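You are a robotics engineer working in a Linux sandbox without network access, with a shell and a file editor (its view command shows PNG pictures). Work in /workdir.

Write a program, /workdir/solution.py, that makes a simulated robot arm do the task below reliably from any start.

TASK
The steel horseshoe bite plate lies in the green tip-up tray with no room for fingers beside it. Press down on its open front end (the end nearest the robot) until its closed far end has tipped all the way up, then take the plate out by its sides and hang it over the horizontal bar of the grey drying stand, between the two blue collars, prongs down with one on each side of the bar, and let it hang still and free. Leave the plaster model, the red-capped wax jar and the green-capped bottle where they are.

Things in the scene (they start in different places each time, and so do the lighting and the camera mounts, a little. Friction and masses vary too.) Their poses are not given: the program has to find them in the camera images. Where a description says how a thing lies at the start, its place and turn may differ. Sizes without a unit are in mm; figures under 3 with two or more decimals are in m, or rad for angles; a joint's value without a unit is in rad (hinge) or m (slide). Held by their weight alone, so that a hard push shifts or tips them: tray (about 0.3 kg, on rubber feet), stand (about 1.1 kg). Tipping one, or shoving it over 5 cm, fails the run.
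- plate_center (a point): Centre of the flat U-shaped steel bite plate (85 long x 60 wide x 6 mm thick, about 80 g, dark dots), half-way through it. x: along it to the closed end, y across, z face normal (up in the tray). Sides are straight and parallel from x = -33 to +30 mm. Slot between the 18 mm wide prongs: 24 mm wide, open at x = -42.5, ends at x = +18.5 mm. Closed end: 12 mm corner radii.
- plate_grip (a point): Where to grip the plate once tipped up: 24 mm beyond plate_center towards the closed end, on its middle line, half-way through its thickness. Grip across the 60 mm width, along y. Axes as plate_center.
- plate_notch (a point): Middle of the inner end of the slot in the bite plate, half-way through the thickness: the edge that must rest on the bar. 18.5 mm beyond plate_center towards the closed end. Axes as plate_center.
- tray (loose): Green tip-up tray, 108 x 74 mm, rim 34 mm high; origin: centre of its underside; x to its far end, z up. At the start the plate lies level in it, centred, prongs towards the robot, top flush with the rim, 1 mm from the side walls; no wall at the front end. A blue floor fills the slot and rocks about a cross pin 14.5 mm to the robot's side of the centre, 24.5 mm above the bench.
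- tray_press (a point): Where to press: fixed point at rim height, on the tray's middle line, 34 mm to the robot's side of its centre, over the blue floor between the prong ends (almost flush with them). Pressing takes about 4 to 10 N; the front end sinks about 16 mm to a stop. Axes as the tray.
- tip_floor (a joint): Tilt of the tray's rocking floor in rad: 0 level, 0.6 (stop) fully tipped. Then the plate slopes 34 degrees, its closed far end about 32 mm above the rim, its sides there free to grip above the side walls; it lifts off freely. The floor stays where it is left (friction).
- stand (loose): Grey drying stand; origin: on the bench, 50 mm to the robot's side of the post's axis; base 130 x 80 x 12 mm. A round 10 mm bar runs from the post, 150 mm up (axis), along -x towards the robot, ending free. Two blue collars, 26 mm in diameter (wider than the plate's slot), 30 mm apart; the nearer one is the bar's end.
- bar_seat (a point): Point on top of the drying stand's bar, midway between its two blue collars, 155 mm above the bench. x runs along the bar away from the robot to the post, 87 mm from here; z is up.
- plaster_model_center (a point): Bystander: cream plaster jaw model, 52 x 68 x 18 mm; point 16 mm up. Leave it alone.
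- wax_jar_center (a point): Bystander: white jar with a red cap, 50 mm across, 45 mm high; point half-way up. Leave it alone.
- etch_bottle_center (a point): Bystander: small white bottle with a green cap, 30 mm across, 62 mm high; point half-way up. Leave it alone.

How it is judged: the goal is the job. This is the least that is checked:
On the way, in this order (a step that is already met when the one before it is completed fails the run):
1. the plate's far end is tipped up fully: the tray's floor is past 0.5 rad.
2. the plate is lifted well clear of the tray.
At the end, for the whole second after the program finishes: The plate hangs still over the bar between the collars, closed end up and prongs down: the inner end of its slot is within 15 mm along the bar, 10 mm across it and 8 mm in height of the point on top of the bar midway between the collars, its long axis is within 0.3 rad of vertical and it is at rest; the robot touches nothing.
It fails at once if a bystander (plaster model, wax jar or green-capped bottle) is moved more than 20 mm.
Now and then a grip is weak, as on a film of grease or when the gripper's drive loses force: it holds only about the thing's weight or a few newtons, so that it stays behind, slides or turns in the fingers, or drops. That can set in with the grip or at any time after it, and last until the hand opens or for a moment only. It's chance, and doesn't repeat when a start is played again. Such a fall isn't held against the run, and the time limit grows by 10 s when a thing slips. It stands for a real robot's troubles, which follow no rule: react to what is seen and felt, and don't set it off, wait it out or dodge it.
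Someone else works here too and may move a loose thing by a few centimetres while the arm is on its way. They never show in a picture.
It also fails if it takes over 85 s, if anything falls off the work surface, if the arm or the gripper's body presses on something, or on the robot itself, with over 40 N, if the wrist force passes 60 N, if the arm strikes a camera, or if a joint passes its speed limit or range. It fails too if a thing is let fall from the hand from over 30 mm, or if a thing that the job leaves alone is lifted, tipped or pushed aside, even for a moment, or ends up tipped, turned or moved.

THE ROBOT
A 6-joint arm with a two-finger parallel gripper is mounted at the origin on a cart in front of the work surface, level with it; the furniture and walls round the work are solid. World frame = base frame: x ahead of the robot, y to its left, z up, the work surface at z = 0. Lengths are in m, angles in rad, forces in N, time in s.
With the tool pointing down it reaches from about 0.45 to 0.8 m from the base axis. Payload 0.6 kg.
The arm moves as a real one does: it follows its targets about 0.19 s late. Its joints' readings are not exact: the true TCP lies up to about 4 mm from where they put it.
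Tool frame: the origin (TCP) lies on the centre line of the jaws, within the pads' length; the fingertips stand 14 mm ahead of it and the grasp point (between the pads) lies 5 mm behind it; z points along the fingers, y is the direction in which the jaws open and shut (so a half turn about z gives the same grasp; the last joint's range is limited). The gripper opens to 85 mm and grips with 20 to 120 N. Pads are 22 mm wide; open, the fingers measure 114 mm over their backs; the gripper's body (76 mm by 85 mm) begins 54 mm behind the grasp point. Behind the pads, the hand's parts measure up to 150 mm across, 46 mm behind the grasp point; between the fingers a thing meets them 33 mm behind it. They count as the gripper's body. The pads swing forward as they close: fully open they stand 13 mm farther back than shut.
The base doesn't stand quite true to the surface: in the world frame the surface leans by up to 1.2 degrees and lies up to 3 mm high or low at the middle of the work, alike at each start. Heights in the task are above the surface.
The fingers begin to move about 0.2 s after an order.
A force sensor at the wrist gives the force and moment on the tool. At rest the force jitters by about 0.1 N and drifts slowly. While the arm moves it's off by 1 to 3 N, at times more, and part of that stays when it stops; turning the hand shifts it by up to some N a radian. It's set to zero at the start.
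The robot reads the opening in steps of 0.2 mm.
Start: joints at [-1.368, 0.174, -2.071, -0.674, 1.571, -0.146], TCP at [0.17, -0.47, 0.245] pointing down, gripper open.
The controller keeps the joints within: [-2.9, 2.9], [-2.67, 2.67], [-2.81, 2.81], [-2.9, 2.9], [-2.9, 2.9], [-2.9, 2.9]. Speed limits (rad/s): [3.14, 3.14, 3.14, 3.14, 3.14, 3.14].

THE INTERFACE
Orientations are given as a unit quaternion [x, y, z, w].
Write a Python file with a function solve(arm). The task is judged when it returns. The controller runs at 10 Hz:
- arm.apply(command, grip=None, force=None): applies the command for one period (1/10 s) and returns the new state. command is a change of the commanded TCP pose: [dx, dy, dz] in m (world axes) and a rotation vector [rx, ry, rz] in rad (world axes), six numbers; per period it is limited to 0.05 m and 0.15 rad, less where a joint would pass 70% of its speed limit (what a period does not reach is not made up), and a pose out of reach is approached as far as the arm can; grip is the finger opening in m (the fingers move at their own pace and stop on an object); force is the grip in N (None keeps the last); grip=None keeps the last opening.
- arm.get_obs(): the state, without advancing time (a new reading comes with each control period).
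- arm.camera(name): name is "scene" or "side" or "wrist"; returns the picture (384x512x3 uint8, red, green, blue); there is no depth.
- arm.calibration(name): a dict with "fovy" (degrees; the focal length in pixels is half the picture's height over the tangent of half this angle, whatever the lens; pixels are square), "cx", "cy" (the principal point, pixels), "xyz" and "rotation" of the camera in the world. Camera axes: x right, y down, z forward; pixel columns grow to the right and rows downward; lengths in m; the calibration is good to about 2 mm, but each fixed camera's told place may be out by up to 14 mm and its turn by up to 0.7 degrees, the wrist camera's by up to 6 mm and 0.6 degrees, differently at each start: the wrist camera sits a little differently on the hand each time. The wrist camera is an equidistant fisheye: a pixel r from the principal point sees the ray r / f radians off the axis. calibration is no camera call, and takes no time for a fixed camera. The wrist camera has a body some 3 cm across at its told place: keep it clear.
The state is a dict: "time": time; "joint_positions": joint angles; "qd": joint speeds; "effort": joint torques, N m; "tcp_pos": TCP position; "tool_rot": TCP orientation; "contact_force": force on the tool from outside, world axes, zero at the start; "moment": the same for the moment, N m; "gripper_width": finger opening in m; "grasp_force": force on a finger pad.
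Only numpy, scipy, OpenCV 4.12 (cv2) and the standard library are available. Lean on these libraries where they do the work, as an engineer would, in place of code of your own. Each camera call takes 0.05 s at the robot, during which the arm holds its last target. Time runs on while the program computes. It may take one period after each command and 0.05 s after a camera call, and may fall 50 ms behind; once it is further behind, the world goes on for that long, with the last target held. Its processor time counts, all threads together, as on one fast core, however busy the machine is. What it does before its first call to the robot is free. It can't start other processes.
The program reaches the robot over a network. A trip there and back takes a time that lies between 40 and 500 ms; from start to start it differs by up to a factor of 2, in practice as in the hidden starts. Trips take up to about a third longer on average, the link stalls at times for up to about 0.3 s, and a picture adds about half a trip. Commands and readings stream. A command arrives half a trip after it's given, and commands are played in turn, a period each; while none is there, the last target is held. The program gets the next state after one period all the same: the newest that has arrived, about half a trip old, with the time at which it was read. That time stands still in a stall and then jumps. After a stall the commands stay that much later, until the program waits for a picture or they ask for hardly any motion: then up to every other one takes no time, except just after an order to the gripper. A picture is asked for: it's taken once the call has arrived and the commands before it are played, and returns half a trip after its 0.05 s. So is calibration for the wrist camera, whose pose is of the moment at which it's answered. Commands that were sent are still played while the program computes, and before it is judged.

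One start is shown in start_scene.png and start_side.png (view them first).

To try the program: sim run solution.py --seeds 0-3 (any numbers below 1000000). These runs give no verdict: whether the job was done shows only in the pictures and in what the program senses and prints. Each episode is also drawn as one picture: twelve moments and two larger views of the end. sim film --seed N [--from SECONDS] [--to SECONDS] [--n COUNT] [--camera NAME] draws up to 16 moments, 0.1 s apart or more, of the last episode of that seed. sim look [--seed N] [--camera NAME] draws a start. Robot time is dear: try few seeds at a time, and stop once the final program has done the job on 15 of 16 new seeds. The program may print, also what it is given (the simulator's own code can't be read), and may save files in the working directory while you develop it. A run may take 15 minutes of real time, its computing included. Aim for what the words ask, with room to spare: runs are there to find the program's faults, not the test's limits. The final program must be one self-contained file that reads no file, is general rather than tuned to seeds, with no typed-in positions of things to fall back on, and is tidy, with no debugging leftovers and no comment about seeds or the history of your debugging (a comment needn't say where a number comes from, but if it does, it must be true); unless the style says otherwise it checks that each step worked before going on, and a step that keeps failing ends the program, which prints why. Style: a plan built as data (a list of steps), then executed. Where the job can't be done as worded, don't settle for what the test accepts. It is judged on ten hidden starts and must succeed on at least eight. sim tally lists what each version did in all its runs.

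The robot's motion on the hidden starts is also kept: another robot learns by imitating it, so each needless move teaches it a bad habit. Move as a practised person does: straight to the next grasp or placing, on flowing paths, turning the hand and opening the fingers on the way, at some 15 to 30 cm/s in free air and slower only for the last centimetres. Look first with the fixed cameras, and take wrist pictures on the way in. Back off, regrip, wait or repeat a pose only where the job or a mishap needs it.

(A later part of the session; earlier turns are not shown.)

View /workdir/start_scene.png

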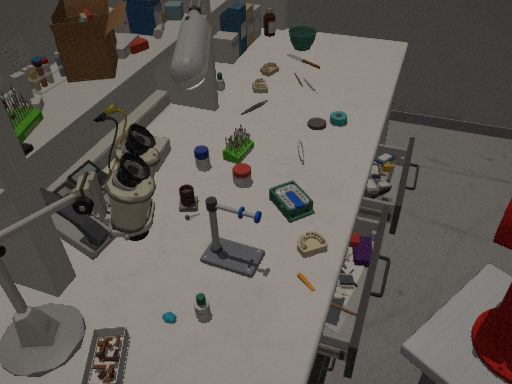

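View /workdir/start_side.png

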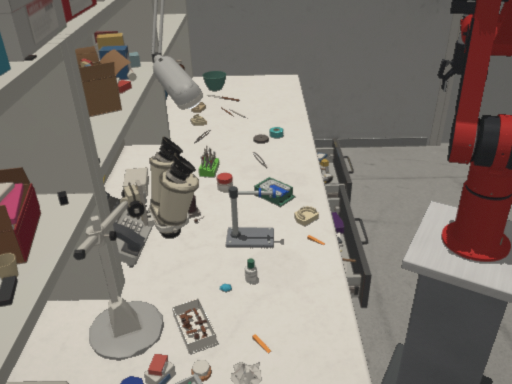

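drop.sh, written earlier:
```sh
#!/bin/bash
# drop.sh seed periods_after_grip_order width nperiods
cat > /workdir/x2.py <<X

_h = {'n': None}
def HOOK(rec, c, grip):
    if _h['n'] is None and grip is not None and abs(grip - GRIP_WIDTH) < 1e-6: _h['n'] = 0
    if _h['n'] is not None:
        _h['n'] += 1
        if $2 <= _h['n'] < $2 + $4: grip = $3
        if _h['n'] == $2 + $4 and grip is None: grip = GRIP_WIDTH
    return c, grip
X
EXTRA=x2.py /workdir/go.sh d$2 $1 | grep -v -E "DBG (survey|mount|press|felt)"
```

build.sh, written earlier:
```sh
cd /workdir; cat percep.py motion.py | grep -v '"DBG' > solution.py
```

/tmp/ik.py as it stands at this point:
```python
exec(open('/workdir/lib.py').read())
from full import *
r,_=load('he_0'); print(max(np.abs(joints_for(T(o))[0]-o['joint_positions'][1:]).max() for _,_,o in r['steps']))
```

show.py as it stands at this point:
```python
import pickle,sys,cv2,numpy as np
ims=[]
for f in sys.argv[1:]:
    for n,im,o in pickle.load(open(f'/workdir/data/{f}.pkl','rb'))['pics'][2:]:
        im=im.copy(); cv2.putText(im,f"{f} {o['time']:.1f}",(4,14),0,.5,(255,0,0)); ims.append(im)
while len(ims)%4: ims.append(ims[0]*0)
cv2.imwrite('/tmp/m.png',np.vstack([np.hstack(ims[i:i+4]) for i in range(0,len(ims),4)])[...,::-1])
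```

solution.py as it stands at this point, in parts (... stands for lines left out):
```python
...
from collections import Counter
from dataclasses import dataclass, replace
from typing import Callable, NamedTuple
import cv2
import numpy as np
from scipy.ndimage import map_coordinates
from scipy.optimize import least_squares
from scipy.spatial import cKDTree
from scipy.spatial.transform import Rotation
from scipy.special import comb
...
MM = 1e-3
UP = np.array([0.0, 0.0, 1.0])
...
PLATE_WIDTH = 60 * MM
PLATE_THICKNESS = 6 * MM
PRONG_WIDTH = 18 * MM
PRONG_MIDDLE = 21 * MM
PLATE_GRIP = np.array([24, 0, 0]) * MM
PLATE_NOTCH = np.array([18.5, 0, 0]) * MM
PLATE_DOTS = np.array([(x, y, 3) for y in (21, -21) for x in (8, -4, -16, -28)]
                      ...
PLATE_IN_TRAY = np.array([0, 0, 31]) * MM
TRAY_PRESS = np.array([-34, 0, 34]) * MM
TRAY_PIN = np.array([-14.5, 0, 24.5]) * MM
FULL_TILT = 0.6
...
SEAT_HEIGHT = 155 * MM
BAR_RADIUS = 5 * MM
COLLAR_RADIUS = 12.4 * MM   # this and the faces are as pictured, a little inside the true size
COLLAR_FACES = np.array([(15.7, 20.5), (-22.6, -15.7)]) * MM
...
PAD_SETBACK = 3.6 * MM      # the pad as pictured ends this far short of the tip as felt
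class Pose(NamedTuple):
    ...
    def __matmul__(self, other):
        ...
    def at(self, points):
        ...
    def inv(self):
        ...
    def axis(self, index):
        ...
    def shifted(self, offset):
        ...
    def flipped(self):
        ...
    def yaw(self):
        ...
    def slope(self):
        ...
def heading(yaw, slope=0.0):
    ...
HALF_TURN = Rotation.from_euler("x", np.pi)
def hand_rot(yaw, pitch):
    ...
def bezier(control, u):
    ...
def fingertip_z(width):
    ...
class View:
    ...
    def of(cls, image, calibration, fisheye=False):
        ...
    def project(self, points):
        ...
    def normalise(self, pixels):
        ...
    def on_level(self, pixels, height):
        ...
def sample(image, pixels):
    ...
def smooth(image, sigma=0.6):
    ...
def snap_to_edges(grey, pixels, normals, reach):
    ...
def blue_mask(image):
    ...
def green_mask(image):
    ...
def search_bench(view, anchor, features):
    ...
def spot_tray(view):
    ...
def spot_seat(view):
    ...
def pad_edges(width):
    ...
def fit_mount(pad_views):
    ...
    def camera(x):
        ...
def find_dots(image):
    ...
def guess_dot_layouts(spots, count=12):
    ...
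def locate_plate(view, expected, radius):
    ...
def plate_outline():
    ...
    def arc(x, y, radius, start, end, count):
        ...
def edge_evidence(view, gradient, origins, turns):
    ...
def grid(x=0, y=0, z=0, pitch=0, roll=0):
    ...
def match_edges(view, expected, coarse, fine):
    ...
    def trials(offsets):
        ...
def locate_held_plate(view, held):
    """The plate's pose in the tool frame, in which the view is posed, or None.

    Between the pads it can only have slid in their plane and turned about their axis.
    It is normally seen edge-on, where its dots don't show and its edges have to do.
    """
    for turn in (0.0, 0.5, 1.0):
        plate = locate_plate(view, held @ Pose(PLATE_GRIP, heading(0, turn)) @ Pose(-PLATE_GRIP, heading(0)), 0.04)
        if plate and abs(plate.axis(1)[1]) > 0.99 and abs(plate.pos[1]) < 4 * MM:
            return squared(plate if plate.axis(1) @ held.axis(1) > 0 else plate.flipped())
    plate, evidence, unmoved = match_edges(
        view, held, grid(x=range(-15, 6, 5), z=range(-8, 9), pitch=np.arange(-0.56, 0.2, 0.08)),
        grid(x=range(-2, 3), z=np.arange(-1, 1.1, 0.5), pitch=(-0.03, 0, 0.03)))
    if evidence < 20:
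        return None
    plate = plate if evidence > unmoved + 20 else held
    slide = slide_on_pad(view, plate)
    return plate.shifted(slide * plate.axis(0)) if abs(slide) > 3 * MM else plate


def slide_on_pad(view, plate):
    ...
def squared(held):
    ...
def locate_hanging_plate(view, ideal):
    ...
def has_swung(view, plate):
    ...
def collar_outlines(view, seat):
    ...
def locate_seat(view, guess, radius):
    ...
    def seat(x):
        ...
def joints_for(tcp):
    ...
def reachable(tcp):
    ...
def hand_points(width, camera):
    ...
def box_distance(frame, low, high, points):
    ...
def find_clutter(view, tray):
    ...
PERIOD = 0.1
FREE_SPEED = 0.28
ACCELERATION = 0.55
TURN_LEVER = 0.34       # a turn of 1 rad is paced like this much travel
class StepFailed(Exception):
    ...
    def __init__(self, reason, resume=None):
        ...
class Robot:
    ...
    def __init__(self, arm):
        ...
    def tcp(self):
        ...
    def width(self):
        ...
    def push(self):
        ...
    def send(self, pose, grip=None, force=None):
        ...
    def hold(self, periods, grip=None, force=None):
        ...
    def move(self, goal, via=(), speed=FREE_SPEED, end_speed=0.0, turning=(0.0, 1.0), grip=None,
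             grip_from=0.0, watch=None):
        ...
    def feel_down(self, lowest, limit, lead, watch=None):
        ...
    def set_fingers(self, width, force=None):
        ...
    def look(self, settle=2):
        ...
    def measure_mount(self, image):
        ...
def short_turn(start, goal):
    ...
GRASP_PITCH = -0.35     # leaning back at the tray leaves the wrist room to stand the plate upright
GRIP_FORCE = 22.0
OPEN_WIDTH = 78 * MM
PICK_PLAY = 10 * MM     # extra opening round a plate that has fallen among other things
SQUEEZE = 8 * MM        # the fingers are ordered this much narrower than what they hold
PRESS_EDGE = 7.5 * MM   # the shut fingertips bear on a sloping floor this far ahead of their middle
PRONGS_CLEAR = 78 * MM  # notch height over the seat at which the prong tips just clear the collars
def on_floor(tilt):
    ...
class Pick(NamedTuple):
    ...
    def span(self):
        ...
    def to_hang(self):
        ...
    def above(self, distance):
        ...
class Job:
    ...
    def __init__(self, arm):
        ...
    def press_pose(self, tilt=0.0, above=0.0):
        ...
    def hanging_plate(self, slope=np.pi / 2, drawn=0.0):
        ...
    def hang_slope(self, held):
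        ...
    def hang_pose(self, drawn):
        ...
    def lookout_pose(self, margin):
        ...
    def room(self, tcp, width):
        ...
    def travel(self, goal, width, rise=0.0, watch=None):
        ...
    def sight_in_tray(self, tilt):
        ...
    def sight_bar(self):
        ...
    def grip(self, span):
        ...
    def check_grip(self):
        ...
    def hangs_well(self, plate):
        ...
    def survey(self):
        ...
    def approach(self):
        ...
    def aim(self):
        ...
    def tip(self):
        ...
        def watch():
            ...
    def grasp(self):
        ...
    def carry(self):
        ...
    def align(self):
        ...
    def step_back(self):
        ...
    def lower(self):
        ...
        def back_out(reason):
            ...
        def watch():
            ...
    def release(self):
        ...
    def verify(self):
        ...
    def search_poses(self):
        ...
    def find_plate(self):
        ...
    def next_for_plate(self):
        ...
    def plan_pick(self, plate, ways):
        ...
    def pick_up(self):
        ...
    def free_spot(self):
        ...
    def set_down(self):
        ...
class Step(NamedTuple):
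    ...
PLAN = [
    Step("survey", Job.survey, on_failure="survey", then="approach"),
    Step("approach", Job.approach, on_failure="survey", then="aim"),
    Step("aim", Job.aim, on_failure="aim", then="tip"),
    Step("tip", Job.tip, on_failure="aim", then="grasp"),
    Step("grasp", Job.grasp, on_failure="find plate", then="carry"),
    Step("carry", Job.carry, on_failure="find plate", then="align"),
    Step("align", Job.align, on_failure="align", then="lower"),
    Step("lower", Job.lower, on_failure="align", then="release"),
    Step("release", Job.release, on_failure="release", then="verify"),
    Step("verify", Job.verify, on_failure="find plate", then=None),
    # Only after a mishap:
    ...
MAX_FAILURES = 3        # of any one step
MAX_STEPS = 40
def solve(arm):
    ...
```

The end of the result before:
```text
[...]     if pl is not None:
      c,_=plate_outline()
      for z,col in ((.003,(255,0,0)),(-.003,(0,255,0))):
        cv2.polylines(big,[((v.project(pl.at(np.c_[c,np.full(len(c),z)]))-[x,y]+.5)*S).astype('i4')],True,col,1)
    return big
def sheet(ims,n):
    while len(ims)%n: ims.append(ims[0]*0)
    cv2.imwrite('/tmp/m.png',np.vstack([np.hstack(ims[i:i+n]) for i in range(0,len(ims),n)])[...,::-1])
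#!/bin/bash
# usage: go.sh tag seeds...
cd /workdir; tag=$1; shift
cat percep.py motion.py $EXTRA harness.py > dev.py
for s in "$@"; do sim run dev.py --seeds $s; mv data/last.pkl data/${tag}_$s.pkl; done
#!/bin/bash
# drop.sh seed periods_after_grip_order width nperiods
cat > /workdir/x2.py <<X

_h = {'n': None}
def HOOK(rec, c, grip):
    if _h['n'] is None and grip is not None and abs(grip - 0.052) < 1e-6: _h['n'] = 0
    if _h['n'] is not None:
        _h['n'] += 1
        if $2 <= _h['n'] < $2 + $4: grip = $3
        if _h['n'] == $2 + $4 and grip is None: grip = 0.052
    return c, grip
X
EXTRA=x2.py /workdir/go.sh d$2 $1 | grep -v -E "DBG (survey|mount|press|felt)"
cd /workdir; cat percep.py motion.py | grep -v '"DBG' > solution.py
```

```bash
cd /workdir && ls -t data | head -60; cat x1.py; cat harness.py; cat > /tmp/ev.py <<'E'
exec(open('/workdir/lib.py').read())
import glob,os,io,contextlib
for name in sys.argv[1:]:
    r,V=load(name)
    held=None
    # held from the plate located in last tray look, and tcp when gripped
    print('==',name,len(V))
    tray=None
    for i,(v,o) in enumerate(V):
        print(i,round(o['time'],1),round(o['gripper_width']*1e3,1),o['tcp_pos'])
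    print(r.keys())
E
python3 /tmp/ev.py f_105
```

```text
f_108.pkl
f_106.pkl
f_105.pkl
e_106.pkl
e_105.pkl
e_103.pkl
d40_12.pkl
d47_9.pkl
t_11.pkl
d15_10.pkl
c_9.pkl
c_8.pkl
d43_9.pkl
d22_8.pkl
d9_7.pkl
b_6.pkl
b_5.pkl
b_4.pkl
he_0.pkl
a_3.pkl
a_2.pkl
a_1.pkl
a_0.pkl
explore.pkl
g7.pkl
g6.pkl
g5.pkl
g4.pkl
g3.pkl
g2.pkl
g1.pkl
g0.pkl

CASES = [(0.12, 0.0), (0.24, 0.004), (0.55, 0.0), (0.0, 0.009), (0.9, 0.003)]
_release = Job.release
def _verify(job):
    if not CASES: return Job.verify(job)
    turn, slide = CASES.pop(0); r = job.robot
    rot = hand_rot(job.seat.yaw, 0.635 - turn); plate = job.hanging_plate()
    goal = Pose(plate.at(PLATE_GRIP + [slide, 0, 0]) + rot.apply([0, 0, .0025]), rot)
    r.move(goal, [goal.pos + .03 * UP]); job.plate = plate; job.grip(PLATE_WIDTH)
    true = job.held; job.held = job.nominal
    c = job.held.inv() @ true; print("TRUE change", c.at(PLATE_GRIP) - PLATE_GRIP, c.slope)
    r.move(r.target.shifted(.1 * UP)); return "carry"
def _grasp(job):
    Job.grasp(job); job.nominal = job.held
PLAN[9] = PLAN[9]._replace(action=_verify); PLAN[4] = PLAN[4]._replace(action=_grasp); MAX_STEPS = 80


_solve = solve
def solve(arm):
    import pickle, os, traceback
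    np.set_printoptions(precision=4, suppress=True, linewidth=150)
    rec = {'steps': [], 'pics': [], 'cal': {}}
    class A:
        def apply(s, c, grip=None, force=None):
            c, grip = HOOK(rec, c, grip) if 'HOOK' in globals() else (c, grip)
            o = arm.apply(c, grip=grip, force=force); rec['steps'].append((np.array(c), grip, o)); return o
        def get_obs(s): return arm.get_obs()
        def camera(s, n):
            im = arm.camera(n); rec['pics'].append((n, im, arm.get_obs())); return im
        def calibration(s, n):
            c = arm.calibration(n); rec['cal'][n] = c; return c
    rec['obs0'] = arm.get_obs()
    try: _solve(A())
    except Exception: print(traceback.format_exc())
    pickle.dump(rec, open('data/last.pkl', 'wb'))
== f_105 10
0 4.3 0.0 [0.51 0.08 0.15]
1 5.6 0.0 [0.5  0.09 0.07]
2 8.9 78.0 [0.51 0.09 0.09]
3 13.4 59.2 [0.58 0.24 0.26]
4 15.0 59.2 [0.58 0.29 0.23]
5 16.5 59.2 [0.58 0.29 0.17]
6 18.4 59.2 [0.61 0.31 0.23]
7 19.9 59.2 [0.61 0.31 0.17]
8 25.7 78.0 [0.59 0.29 0.21]
9 25.9 78.0 [0.59 0.29 0.21]
dict_keys(['steps', 'pics', 'cal', 'obs0'])
```

```bash
cd /workdir && cat > /tmp/ev.py <<'E'
exec(open('/workdir/lib.py').read())
for name in sys.argv[1:]:
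    r,V=load(name)
    v,o=V[2]
    # plate from the third look
    t=T(o)
    plate=locate_plate(v,Pose(t.pos*[1,1,0]+[.04*np.cos(t.yaw+np.pi),0,.04],heading(np.arctan2(t.axis(0)[1],t.axis(0)[0]),.6)),.1)
    if plate is None: print(name,'no plate'); continue
    g=[s[2] for s in r['steps'] if s[2]['grasp_force']>15 and .055<s[2]['gripper_width']<.062][0]
    held=squared(T(g).inv()@plate)
    print('==',name,len(V))
    for i,(v,o) in enumerate(V):
        if not .055<o['gripper_width']<.062: continue
        vv=replace(v,pose=T(o).inv()@v.pose)
        p,e,u=match_edges(vv, held, grid(x=range(-15, 6, 5), z=range(-8, 9), pitch=np.arange(-0.56, 0.2, 0.08)),
        grid(x=range(-2, 3), z=np.arange(-1, 1.1, 0.5), pitch=(-0.03, 0, 0.03)))
        c=held.inv()@p
        print(i,round(o['time'],1),'z %.3f'%o['tcp_pos'][2],(c.at(PLATE_GRIP)-PLATE_GRIP)*1e3,'%.2f  e %.0f u %.0f'%(c.slope,e,u),'slide %.1f'%(1e3*slide_on_pad(vv,held)))
E
python3 /tmp/ev.py f_105 f_106 f_108 e_103 e_105 t_11 b_4 b_5 b_6 c_8 c_9 | grep -v DBG
```

```text
== f_105 10
3 13.4 z 0.260 [ 1.   0.  -1.5] 0.08  e 142 u 137 slide 0.0
4 15.0 z 0.231 [ 1.   0.  -1.5] 0.08  e 130 u 129 slide -0.2
5 16.5 z 0.167 [ 2.  0. -2.] 0.08  e 137 u 134 slide 0.0
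6 18.4 z 0.228 [ 1.   0.  -1.5] 0.08  e 128 u 124 slide -0.2
7 19.9 z 0.168 [ 0.   0.  -5.5] 0.29  e 148 u 128 slide 0.0
== f_106 8
3 13.1 z 0.261 [ 0. -0. -1.] 0.08  e 122 u 115 slide -1.0
4 14.7 z 0.233 [-1.  -0.   0.5] 0.00  e 132 u 132 slide -1.0
5 16.2 z 0.169 [ 1. -0.  0.] 0.03  e 114 u 114 slide -1.0
== f_108 9
3 13.9 z 0.261 [-0.  -0.  -0.5] -0.03  e 99 u 99 slide -0.8
4 15.5 z 0.233 [-1.  0. -1.] 0.03  e 90 u 90 slide -1.0
5 16.7 z 0.233 [-1.  0. -1.] 0.03  e 97 u 97 slide -0.8
6 18.2 z 0.169 [-1.  0. -1.] 0.03  e 112 u 112 slide -0.8
== e_103 9
3 13.3 z 0.264 [ 3. -0.  0.] 0.05  e 106 u 105 slide 0.0
4 14.9 z 0.237 [-1.  -0.  -0.5] 0.05  e 105 u 105 slide 0.2
5 16.4 z 0.260 [-2. -0. -0.] 0.03  e 120 u 120 slide -0.2
6 17.8 z 0.240 [-1. -0. -1.] 0.05  e 117 u 114 slide 0.0
== e_105 9
3 13.4 z 0.264 [ 1.   0.  -1.5] 0.08  e 143 u 142 slide 0.0
4 15.0 z 0.235 [ 1.   0.  -1.5] 0.08  e 132 u 129 slide 0.0
5 18.7 z 0.148 [ 1.   0.  -0.5] -0.00  e 130 u 130 slide -0.2
6 20.8 z 0.235 [ 1.   0.  -1.5] 0.08  e 127 u 124 slide -0.2
== t_11 19
3 13.1 z 0.264 [-2.   0.  -0.5] 0.00  e 98 u 98 slide -0.8
4 14.7 z 0.236 [-1.  -0.  -1.5] 0.05  e 119 u 118 slide -0.8
5 22.0 z 0.261 [ 4.  0. -1.] 0.11  e 127 u 112 slide 2.3
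6 23.4 z 0.236 [ 5. -0.  0.] 0.03  e 119 u 113 slide 2.0
7 31.0 z 0.261 [ 1.  -0.  -2.5] 0.21  e 196 u 114 slide -1.5
8 32.2 z 0.233 [-1.  -0.  -2.5] 0.21  e 170 u 120 slide -1.5
9 33.6 z 0.256 [ 2.  0. -2.] 0.21  e 196 u 116 slide -1.8
10 35.1 z 0.233 [-3.  -0.   0.5] 0.05  e 126 u 122 slide -1.8
11 42.8 z 0.259 [ 6. -0.  2.] 0.51  e 174 u 11 slide -3.0
12 44.0 z 0.229 [ 6.  -0.   2.5] 0.51  e 232 u 18 slide -3.5
13 53.1 z 0.259 [-2.  -0.  -0.5] 0.03  e 102 u 102 slide -6.5
14 54.6 z 0.236 [-2.  -0.  -0.5] 0.03  e 115 u 115 slide -6.5
15 62.5 z 0.263 [ 7.  0. -2.] 0.59  e 96 u 12 slide -3.0
16 64.3 z 0.233 [ 6.  -0.  -3.5] 0.59  e 81 u 16 slide -2.8
== b_4 18
3 14.2 z 0.264 [ 6.  -0.   0.5] 0.05  e 60 u 49 slide -0.2
4 15.8 z 0.238 [ 4. -0.  0.] 0.08  e 88 u 78 slide 0.0
== b_5 8
3 13.2 z 0.265 [ 1.  -0.   0.5] 0.00  e 133 u 133 slide 0.5
4 14.7 z 0.239 [-3. -0.  0.] 0.00  e 146 u 145 slide 0.2
== b_6 8
3 14.2 z 0.264 [ 2.  0. -1.] 0.03  e 109 u 109 slide 0.0
4 15.7 z 0.237 [-1.  0. -1.] 0.03  e 104 u 104 slide 0.0
== c_8 7
3 13.8 z 0.264 [ 2. -0.  0.] -0.03  e 99 u 99 slide 0.0
4 15.4 z 0.233 [ 4.  0. -0.] 0.00  e 111 u 105 slide 0.0
== c_9 7
3 14.1 z 0.265 [ 2. -0.  0.] -0.00  e 107 u 107 slide 0.2
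4 15.7 z 0.236 [ 2. -0.  0.] -0.00  e 115 u 115 slide 0.2
```

```bash
cd /workdir && sed -i 's/plate = plate if evidence > unmoved + 20 else held/plate = plate if evidence > unmoved + 45 else held/' percep.py && bash build.sh && python3 -m pyflakes solution.py; awk 'length>120{print FNR}' solution.py; grep -c DBG solution.py; wc -l solution.py; ./drop.sh 8 22 0.063 2 | grep -v -E "DBG (inhand|slide|seat|tray|swung|hanging)"
```

```text
0
1265 solution.py
seed 8: ran (45.01 s, 0.31 s of it while the program computed)
  peaks (forces smoothed over 0.04 s; joint_speed as a share of its limit): {'wrist_N': 24.93, 'joint_speed': 0.41}; upsets: ['stand was moved 16 mm at 16.7 s']
  printed:
    DBG > survey 0.0
    DBG > approach 0.0
    DBG > aim 4.7
    DBG > tip 6.1
    DBG > grasp 9.5
    DBG grip 0.05921 26.985307037830353 [0.2846 0.1426 0.5227]
    DBG > carry 11.3
    'carry' failed: the plate slipped out of the fingers; going on from 'find plate'.
    DBG > find plate 13.5
    DBG found [ 0.6588  0.1725 -0.0007] 0.8660467639656969 [ 0.6473  0.762  -0.0204] [ 0.0335 -0.0017  0.9994]
    DBG final [ 0.087  -0.0803 -0.1504] [ 0.6473  0.762  -0.0204]
    DBG > pick up 15.2
    DBG pick [0.6355 0.177  0.0123] [0.012  0.021  0.0122] (1.5707963267948966, 0.021, 0.028000000000000004)
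    DBG pick [0.6358 0.1778 0.0114] [0.012  0.021  0.0122] (1.5707963267948966, 0.021, 0.028000000000000004)
    DBG grip 0.017205 25.771994492970407 [-2.1428 -0.8118  7.9221]
    DBG > set down 20.0
    DBG spot [ 0.5951 -0.1088  0.002 ] -0.1808731725669538
    DBG > find plate 25.1
    DBG found [ 0.5941 -0.1096  0.0025] -0.18069795742514824 [ 0.9837 -0.1796 -0.0102] [ 0.009  -0.0079  0.9999]
    DBG final [-0.0617 -0.3469 -0.1469] [ 0.9837 -0.1796 -0.0102]
    DBG > pick up 27.1
    DBG pick [ 0.6185 -0.1141  0.0147] [-0.0131  0.      0.0243] (0.96, 0, 0.078)
    DBG pick [ 0.6186 -0.1134  0.0126] [-0.0131 -0.      0.0243] (0.96, 0, 0.078)
    DBG grip 0.058745 23.928065213985974 [0.0782 0.3147 0.3413]
    DBG > carry 32.1
    DBG > align 35.6
    DBG > thread 37.3
    DBG > seat 38.8
    DBG > release 41.5
    DBG > verify 42.9
    DBG final [-0.001  -0.0009  0.002 ] [-0.0105  0.0334  0.9994]
    The plate hangs still: -1 mm along and -1 mm across the bar from the seat, 0.03 rad from upright.
seed 8 drawn, picture: /workdir/pics/film_45_8.png
1 run
```

```bash
cd /workdir && sim run solution.py --seeds 110-113
```

```text
seed 110: ran (22.09 s, 0.27 s of it while the program computed)
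  peaks (forces smoothed over 0.04 s; joint_speed as a share of its limit): {'wrist_N': 22.27, 'joint_speed': 0.36}
  printed:
    The plate hangs still: 0 mm along and 0 mm across the bar from the seat, 0.00 rad from upright.
seed 111: ran (22.4 s, 0.4 s of it while the program computed)
  peaks (forces smoothed over 0.04 s; joint_speed as a share of its limit): {'wrist_N': 23.39, 'joint_speed': 0.4}
  printed:
    The plate hangs still: 1 mm along and 1 mm across the bar from the seat, 0.00 rad from upright.
seed 112: ran (20.7 s, 0.25 s of it while the program computed)
  peaks (forces smoothed over 0.04 s; joint_speed as a share of its limit): {'wrist_N': 21.35, 'joint_speed': 0.46}
  printed:
    The plate hangs still: 0 mm along and -1 mm across the bar from the seat, 0.03 rad from upright.
seed 113: ran (21.25 s, 0.38 s of it while the program computed)
  peaks (forces smoothed over 0.04 s; joint_speed as a share of its limit): {'wrist_N': 18.37, 'joint_speed': 0.48}
  printed:
    The plate hangs still: 0 mm along and -1 mm across the bar from the seat, 0.03 rad from upright.
seed 110 drawn, picture: /workdir/pics/film_49_110.png
seed 111 drawn, picture: /workdir/pics/film_49_111.png
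seed 112 drawn, picture: /workdir/pics/film_49_112.png
seed 113 drawn, picture: /workdir/pics/film_49_113.png
4 run
```

View /workdir/pics/film_49_111.png

```bash
cd /workdir && sim run solution.py --seeds 114-117
```

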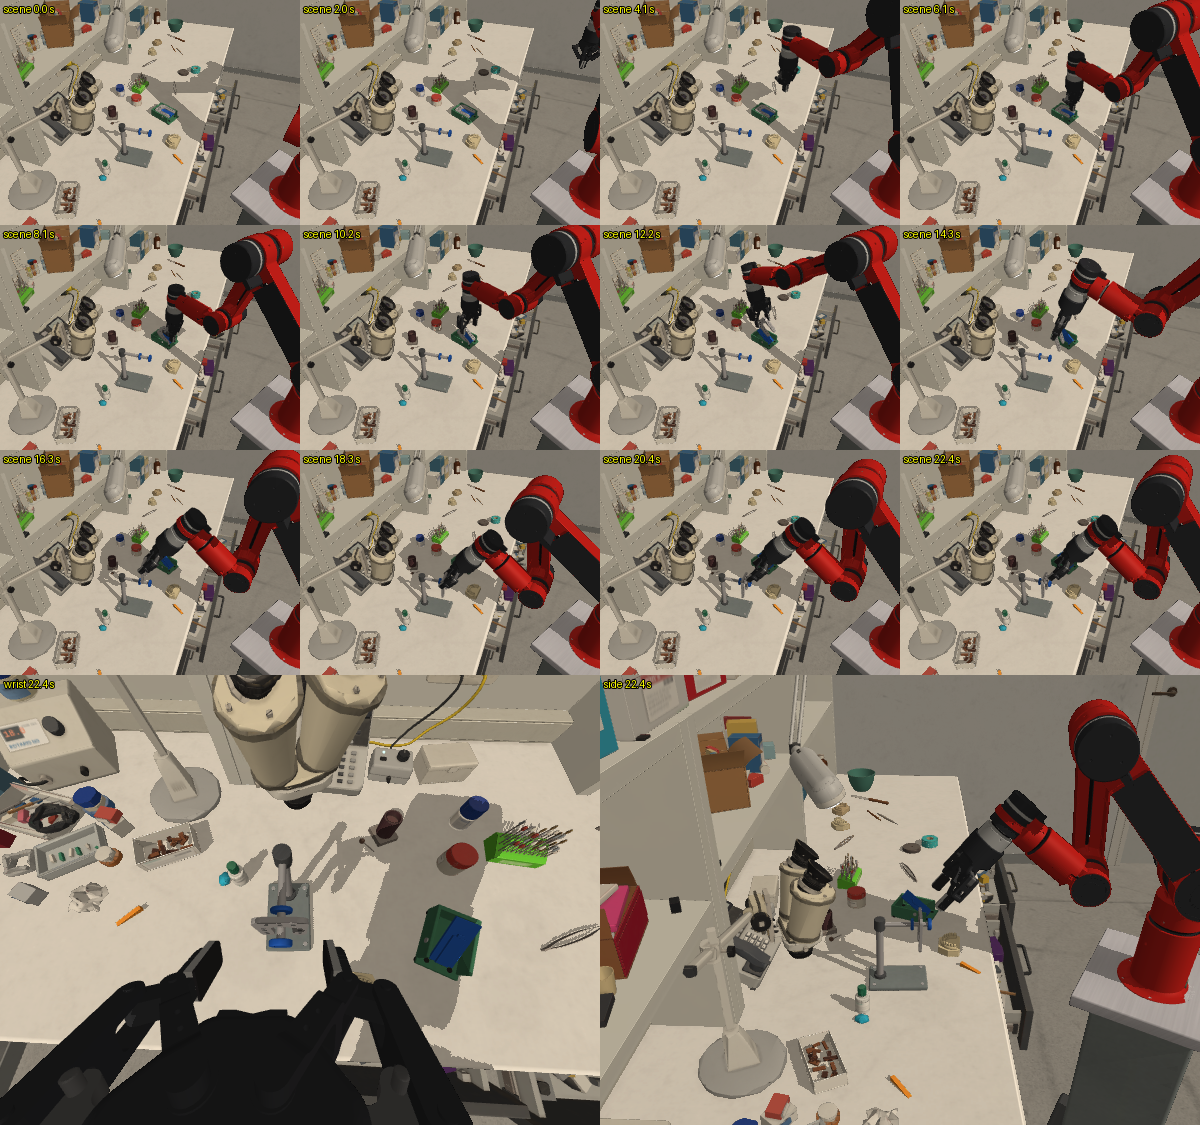

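```text
seed 114: ran (26.62 s, 0.33 s of it while the program computed)
  peaks (forces smoothed over 0.04 s; joint_speed as a share of its limit): {'wrist_N': 20.51, 'joint_speed': 0.45}
  printed:
    'carry' failed: the plate slipped out of the fingers; going on from 'find plate'.
    The plate has moved in the fingers; allowing for it.
    The plate hangs still: 1 mm along and -1 mm across the bar from the seat, 0.07 rad from upright.
seed 115: ran (20.68 s, 0.28 s of it while the program computed)
  peaks (forces smoothed over 0.04 s; joint_speed as a share of its limit): {'wrist_N': 23.58, 'joint_speed': 0.35}
  printed:
    The plate hangs still: 0 mm along and 0 mm across the bar from the seat, 0.00 rad from upright.
seed 116: ran (20.79 s, 0.28 s of it while the program computed)
  peaks (forces smoothed over 0.04 s; joint_speed as a share of its limit): {'wrist_N': 28.12, 'joint_speed': 0.35}
  printed:
    The plate hangs still: 1 mm along and -1 mm across the bar from the seat, 0.00 rad from upright.
seed 117: ran (21.88 s, 0.38 s of it while the program computed)
  peaks (forces smoothed over 0.04 s; joint_speed as a share of its limit): {'wrist_N': 26.42, 'joint_speed': 0.33}; upsets: ['stand was moved 29 mm at 13.4 s']
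  printed:
    The plate hangs still: 1 mm along and -1 mm across the bar from the seat, 0.10 rad from upright.
seed 114 drawn, picture: /workdir/pics/film_53_114.png
seed 115 drawn, picture: /workdir/pics/film_53_115.png
seed 116 drawn, picture: /workdir/pics/film_53_116.png
seed 117 drawn, picture: /workdir/pics/film_53_117.png
4 run
```

```bash
cd /workdir && sim film --seed 114 --from 10 --to 26.6 --n 16 --camera wrist
```

View /workdir/pics/film_53_114.png

```text
picture: /workdir/pics/part_2_114.png
```

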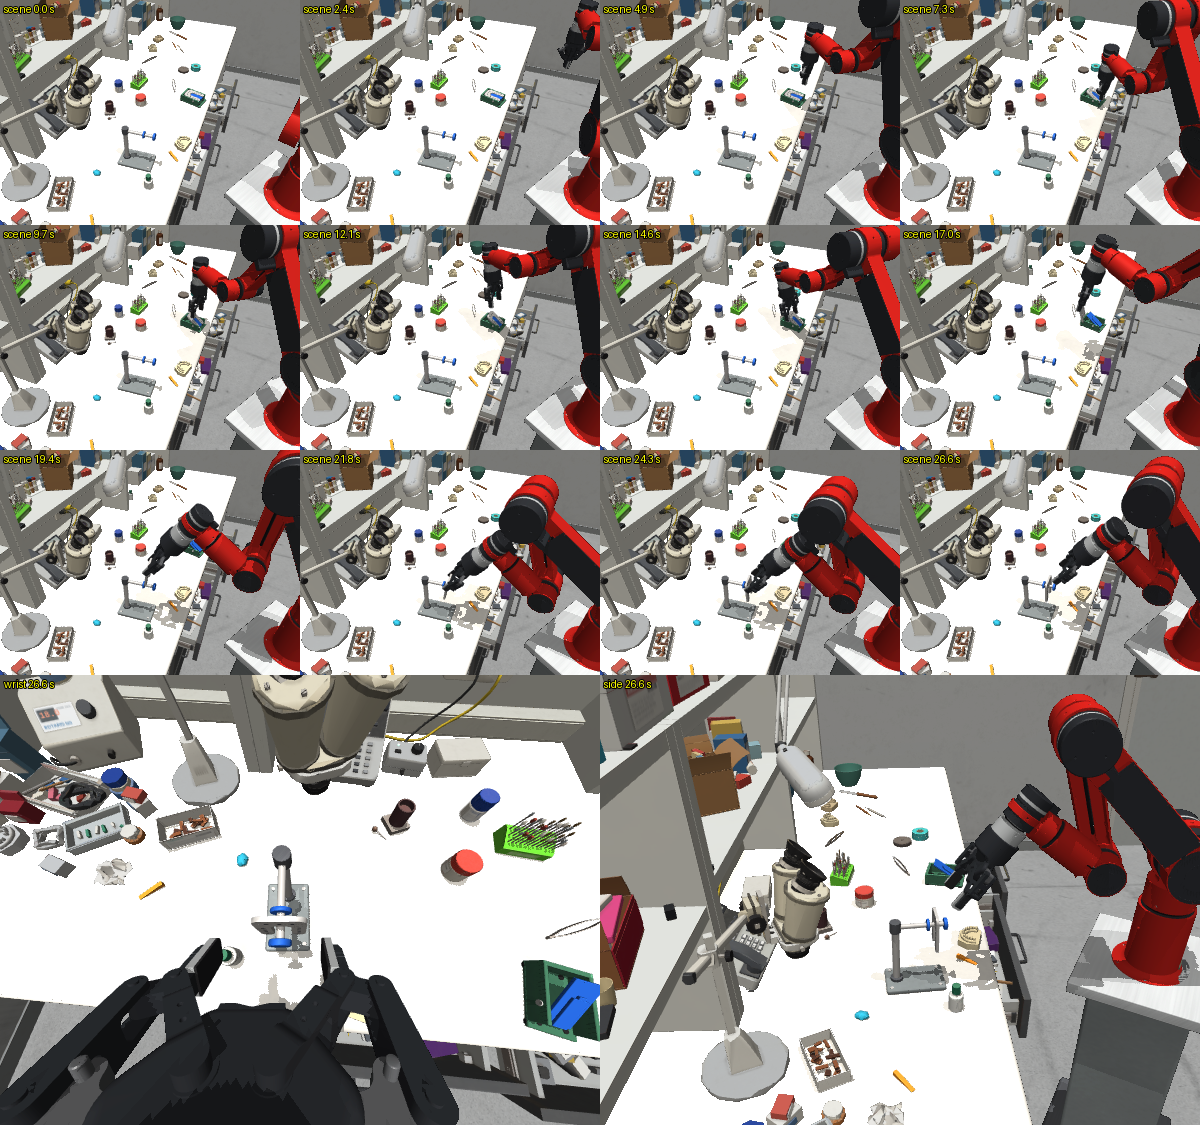

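View /workdir/pics/part_2_114.png

```bash
cd /workdir && sim run solution.py --seeds 118-121
```

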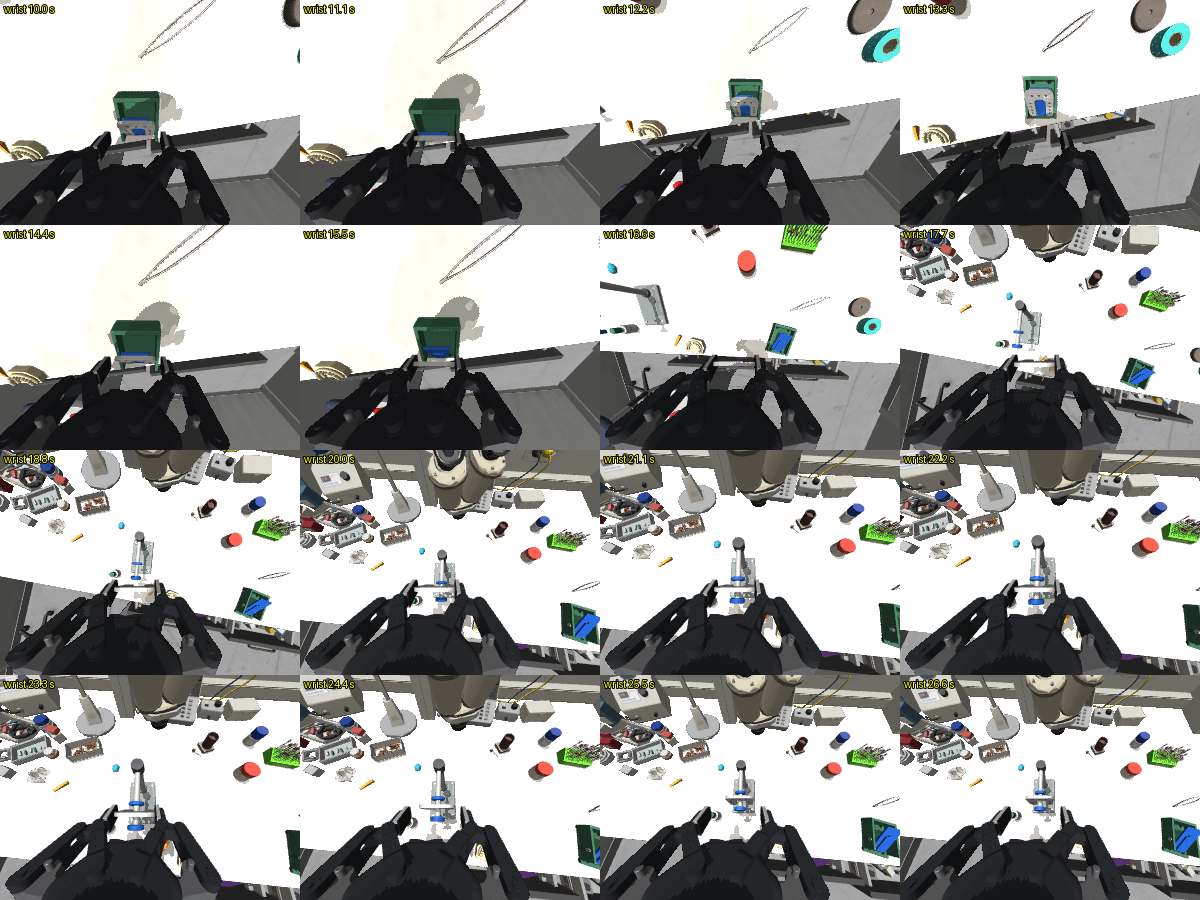

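```text
seed 118: ran (22.68 s, 0.27 s of it while the program computed)
  peaks (forces smoothed over 0.04 s; joint_speed as a share of its limit): {'wrist_N': 17.52, 'joint_speed': 0.41}; upsets: ['stand was moved 15 mm at 4.3 s']
  printed:
    The plate hangs still: 0 mm along and 0 mm across the bar from the seat, 0.00 rad from upright.
seed 119: ran (24.55 s, 0.47 s of it while the program computed)
  peaks (forces smoothed over 0.04 s; joint_speed as a share of its limit): {'wrist_N': 23.87, 'joint_speed': 0.36}; upsets: ['stand was moved 27 mm at 15.7 s']
  printed:
    'thread' failed: the stand has been moved; going on from 'align'.
    The plate hangs still: 0 mm along and -1 mm across the bar from the seat, 0.03 rad from upright.
seed 120: ran (22.32 s, 0.24 s of it while the program computed)
  peaks (forces smoothed over 0.04 s; joint_speed as a share of its limit): {'wrist_N': 20.63, 'joint_speed': 0.46}
  printed:
    The plate hangs still: 0 mm along and -1 mm across the bar from the seat, 0.04 rad from upright.
seed 121: ran (20.52 s, 0.34 s of it while the program computed)
  peaks (forces smoothed over 0.04 s; joint_speed as a share of its limit): {'wrist_N': 25.68, 'joint_speed': 0.34}; upsets: ['stand was moved 15 mm at 5.4 s']
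  printed:
    The plate hangs still: 1 mm along and -1 mm across the bar from the seat, 0.00 rad from upright.
seed 118 drawn, picture: /workdir/pics/film_57_118.png
seed 119 drawn, picture: /workdir/pics/film_57_119.png
seed 120 drawn, picture: /workdir/pics/film_57_120.png
seed 121 drawn, picture: /workdir/pics/film_57_121.png
4 run
```

```bash
cd /workdir && sim run solution.py --seeds 122-125; sim tally | tail -30
```

```text
seed 122: ran (21.42 s, 0.27 s of it while the program computed)
  peaks (forces smoothed over 0.04 s; joint_speed as a share of its limit): {'wrist_N': 25.01, 'joint_speed': 0.4}; upsets: ['stand was moved 25 mm at 4.7 s']
  printed:
    The plate hangs still: 0 mm along and -1 mm across the bar from the seat, 0.00 rad from upright.
seed 123: ran (22.39 s, 0.25 s of it while the program computed)
  peaks (forces smoothed over 0.04 s; joint_speed as a share of its limit): {'wrist_N': 16.39, 'joint_speed': 0.36}; upsets: ['stand was moved 18 mm at 13.7 s']
  printed:
    The plate hangs still: 0 mm along and 0 mm across the bar from the seat, 0.00 rad from upright.
seed 124: ran (22.41 s, 0.25 s of it while the program computed)
  peaks (forces smoothed over 0.04 s; joint_speed as a share of its limit): {'wrist_N': 19.98, 'joint_speed': 0.39}
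  printed:
    The plate hangs still: -2 mm along and 0 mm across the bar from the seat, 0.03 rad from upright.
seed 125: ran (21.2 s, 0.37 s of it while the program computed)
  peaks (forces smoothed over 0.04 s; joint_speed as a share of its limit): {'wrist_N': 19.57, 'joint_speed': 0.34}; upsets: ['stand was moved 32 mm at 5.0 s']
  printed:
    The plate hangs still: 0 mm along and 0 mm across the bar from the seat, 0.03 rad from upright.
seed 122 drawn, picture: /workdir/pics/film_61_122.png
seed 123 drawn, picture: /workdir/pics/film_61_123.png
seed 124 drawn, picture: /workdir/pics/film_61_124.png
seed 125 drawn, picture: /workdir/pics/film_61_125.png
4 run
versions 1-10: 20 runs
version 11, dev.py: 1 runs, on seeds 10; peak wrist force 25 N, highest fall 63 mm, largest shift of a thing to be left alone 3 mm
version 12, dev.py: 2 runs, on seeds 8-9; peak wrist force 22 N, highest fall 0 mm, largest shift of a thing to be left alone 0 mm
version 13, dev.py: 1 runs, on seeds 10; peak wrist force 32 N, highest fall 63 mm, largest shift of a thing to be left alone 3 mm
version 14, dev.py: 1 runs, on seeds 11; peak wrist force 29 N, highest fall 0 mm, largest shift of a thing to be left alone 0 mm
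version 15, dev.py: 1 runs, on seeds 9; peak wrist force 22 N, highest fall 50 mm, largest shift of a thing to be left alone 0 mm
version 16, dev.py: 1 runs, on seeds 12; peak wrist force 26 N, highest fall 59 mm, largest shift of a thing to be left alone 0 mm
version 17, dev.py: 1 runs, on seeds 12; peak wrist force 26 N, highest fall 56 mm, largest shift of a thing to be left alone 0 mm
version 18, solution.py: 10 runs, on seeds 100-109; peak wrist force 28 N, highest fall 0 mm, largest shift of a thing to be left alone 0 mm
version 19, dev.py: 3 runs, on seeds 103,105-106; peak wrist force 27 N, highest fall 0 mm, largest shift of a thing to be left alone 0 mm
version 20, dev.py: 3 runs, on seeds 105-106,108; peak wrist force 24 N, highest fall 0 mm, largest shift of a thing to be left alone 0 mm
version 21, dev.py: 1 runs, on seeds 8; peak wrist force 25 N, highest fall 138 mm, largest shift of a thing to be left alone 0 mm
version 22, solution.py as it stands: 16 runs, on seeds 110-125; peak wrist force 28 N, highest fall 0 mm, largest shift of a thing to be left alone 0 mm
```

```bash
cd /workdir && python3 - <<'E'
import cv2,glob,numpy as np
t=[]
for s in range(110,126):
    im=cv2.imread(sorted(glob.glob(f'pics/film_*_{s}.png'))[-1])
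    w=im[825:985,215:355]; sd=im[850:1050,830:1030]
    c=np.hstack([cv2.resize(w,(193,220)),cv2.resize(sd,(220,220))]); cv2.putText(c,str(s),(3,16),0,.6,(0,0,255),2); t.append(c)
cv2.imwrite('/tmp/m.png',np.vstack([np.hstack(t[i:i+4]) for i in range(0,16,4)]))
E
grep -n -i -E "seed|DBG|debug|open\(|TODO" solution.py; python3 -m pyflakes solution.py; cat percep.py motion.py | grep -v '"DBG' | cmp - solution.py && echo same
```

View /tmp/m.png

```text
same
```

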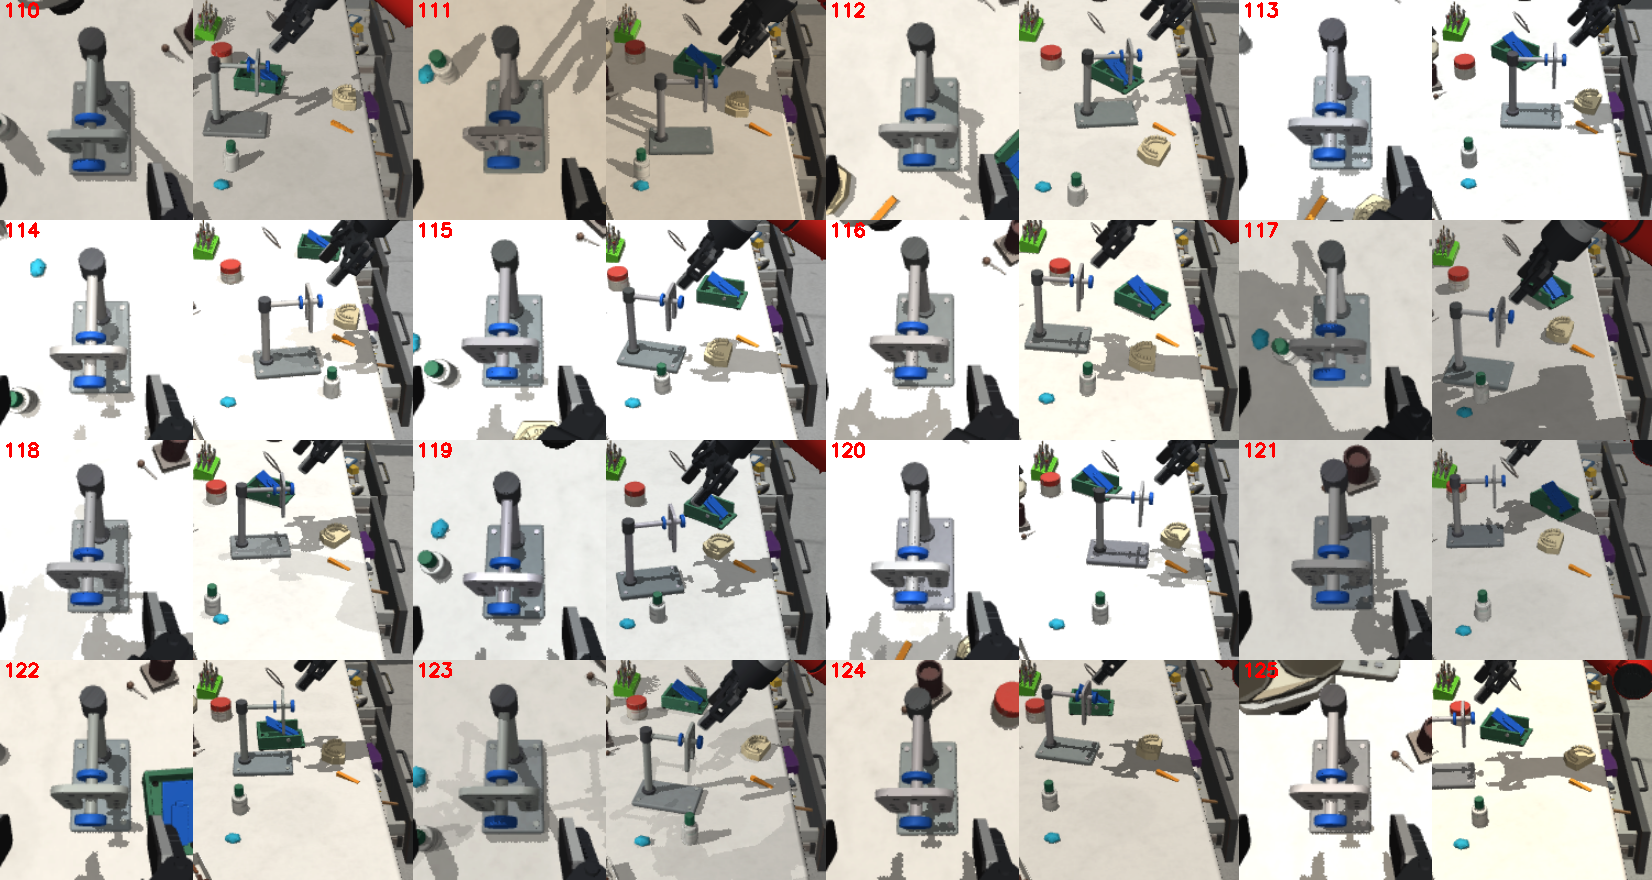

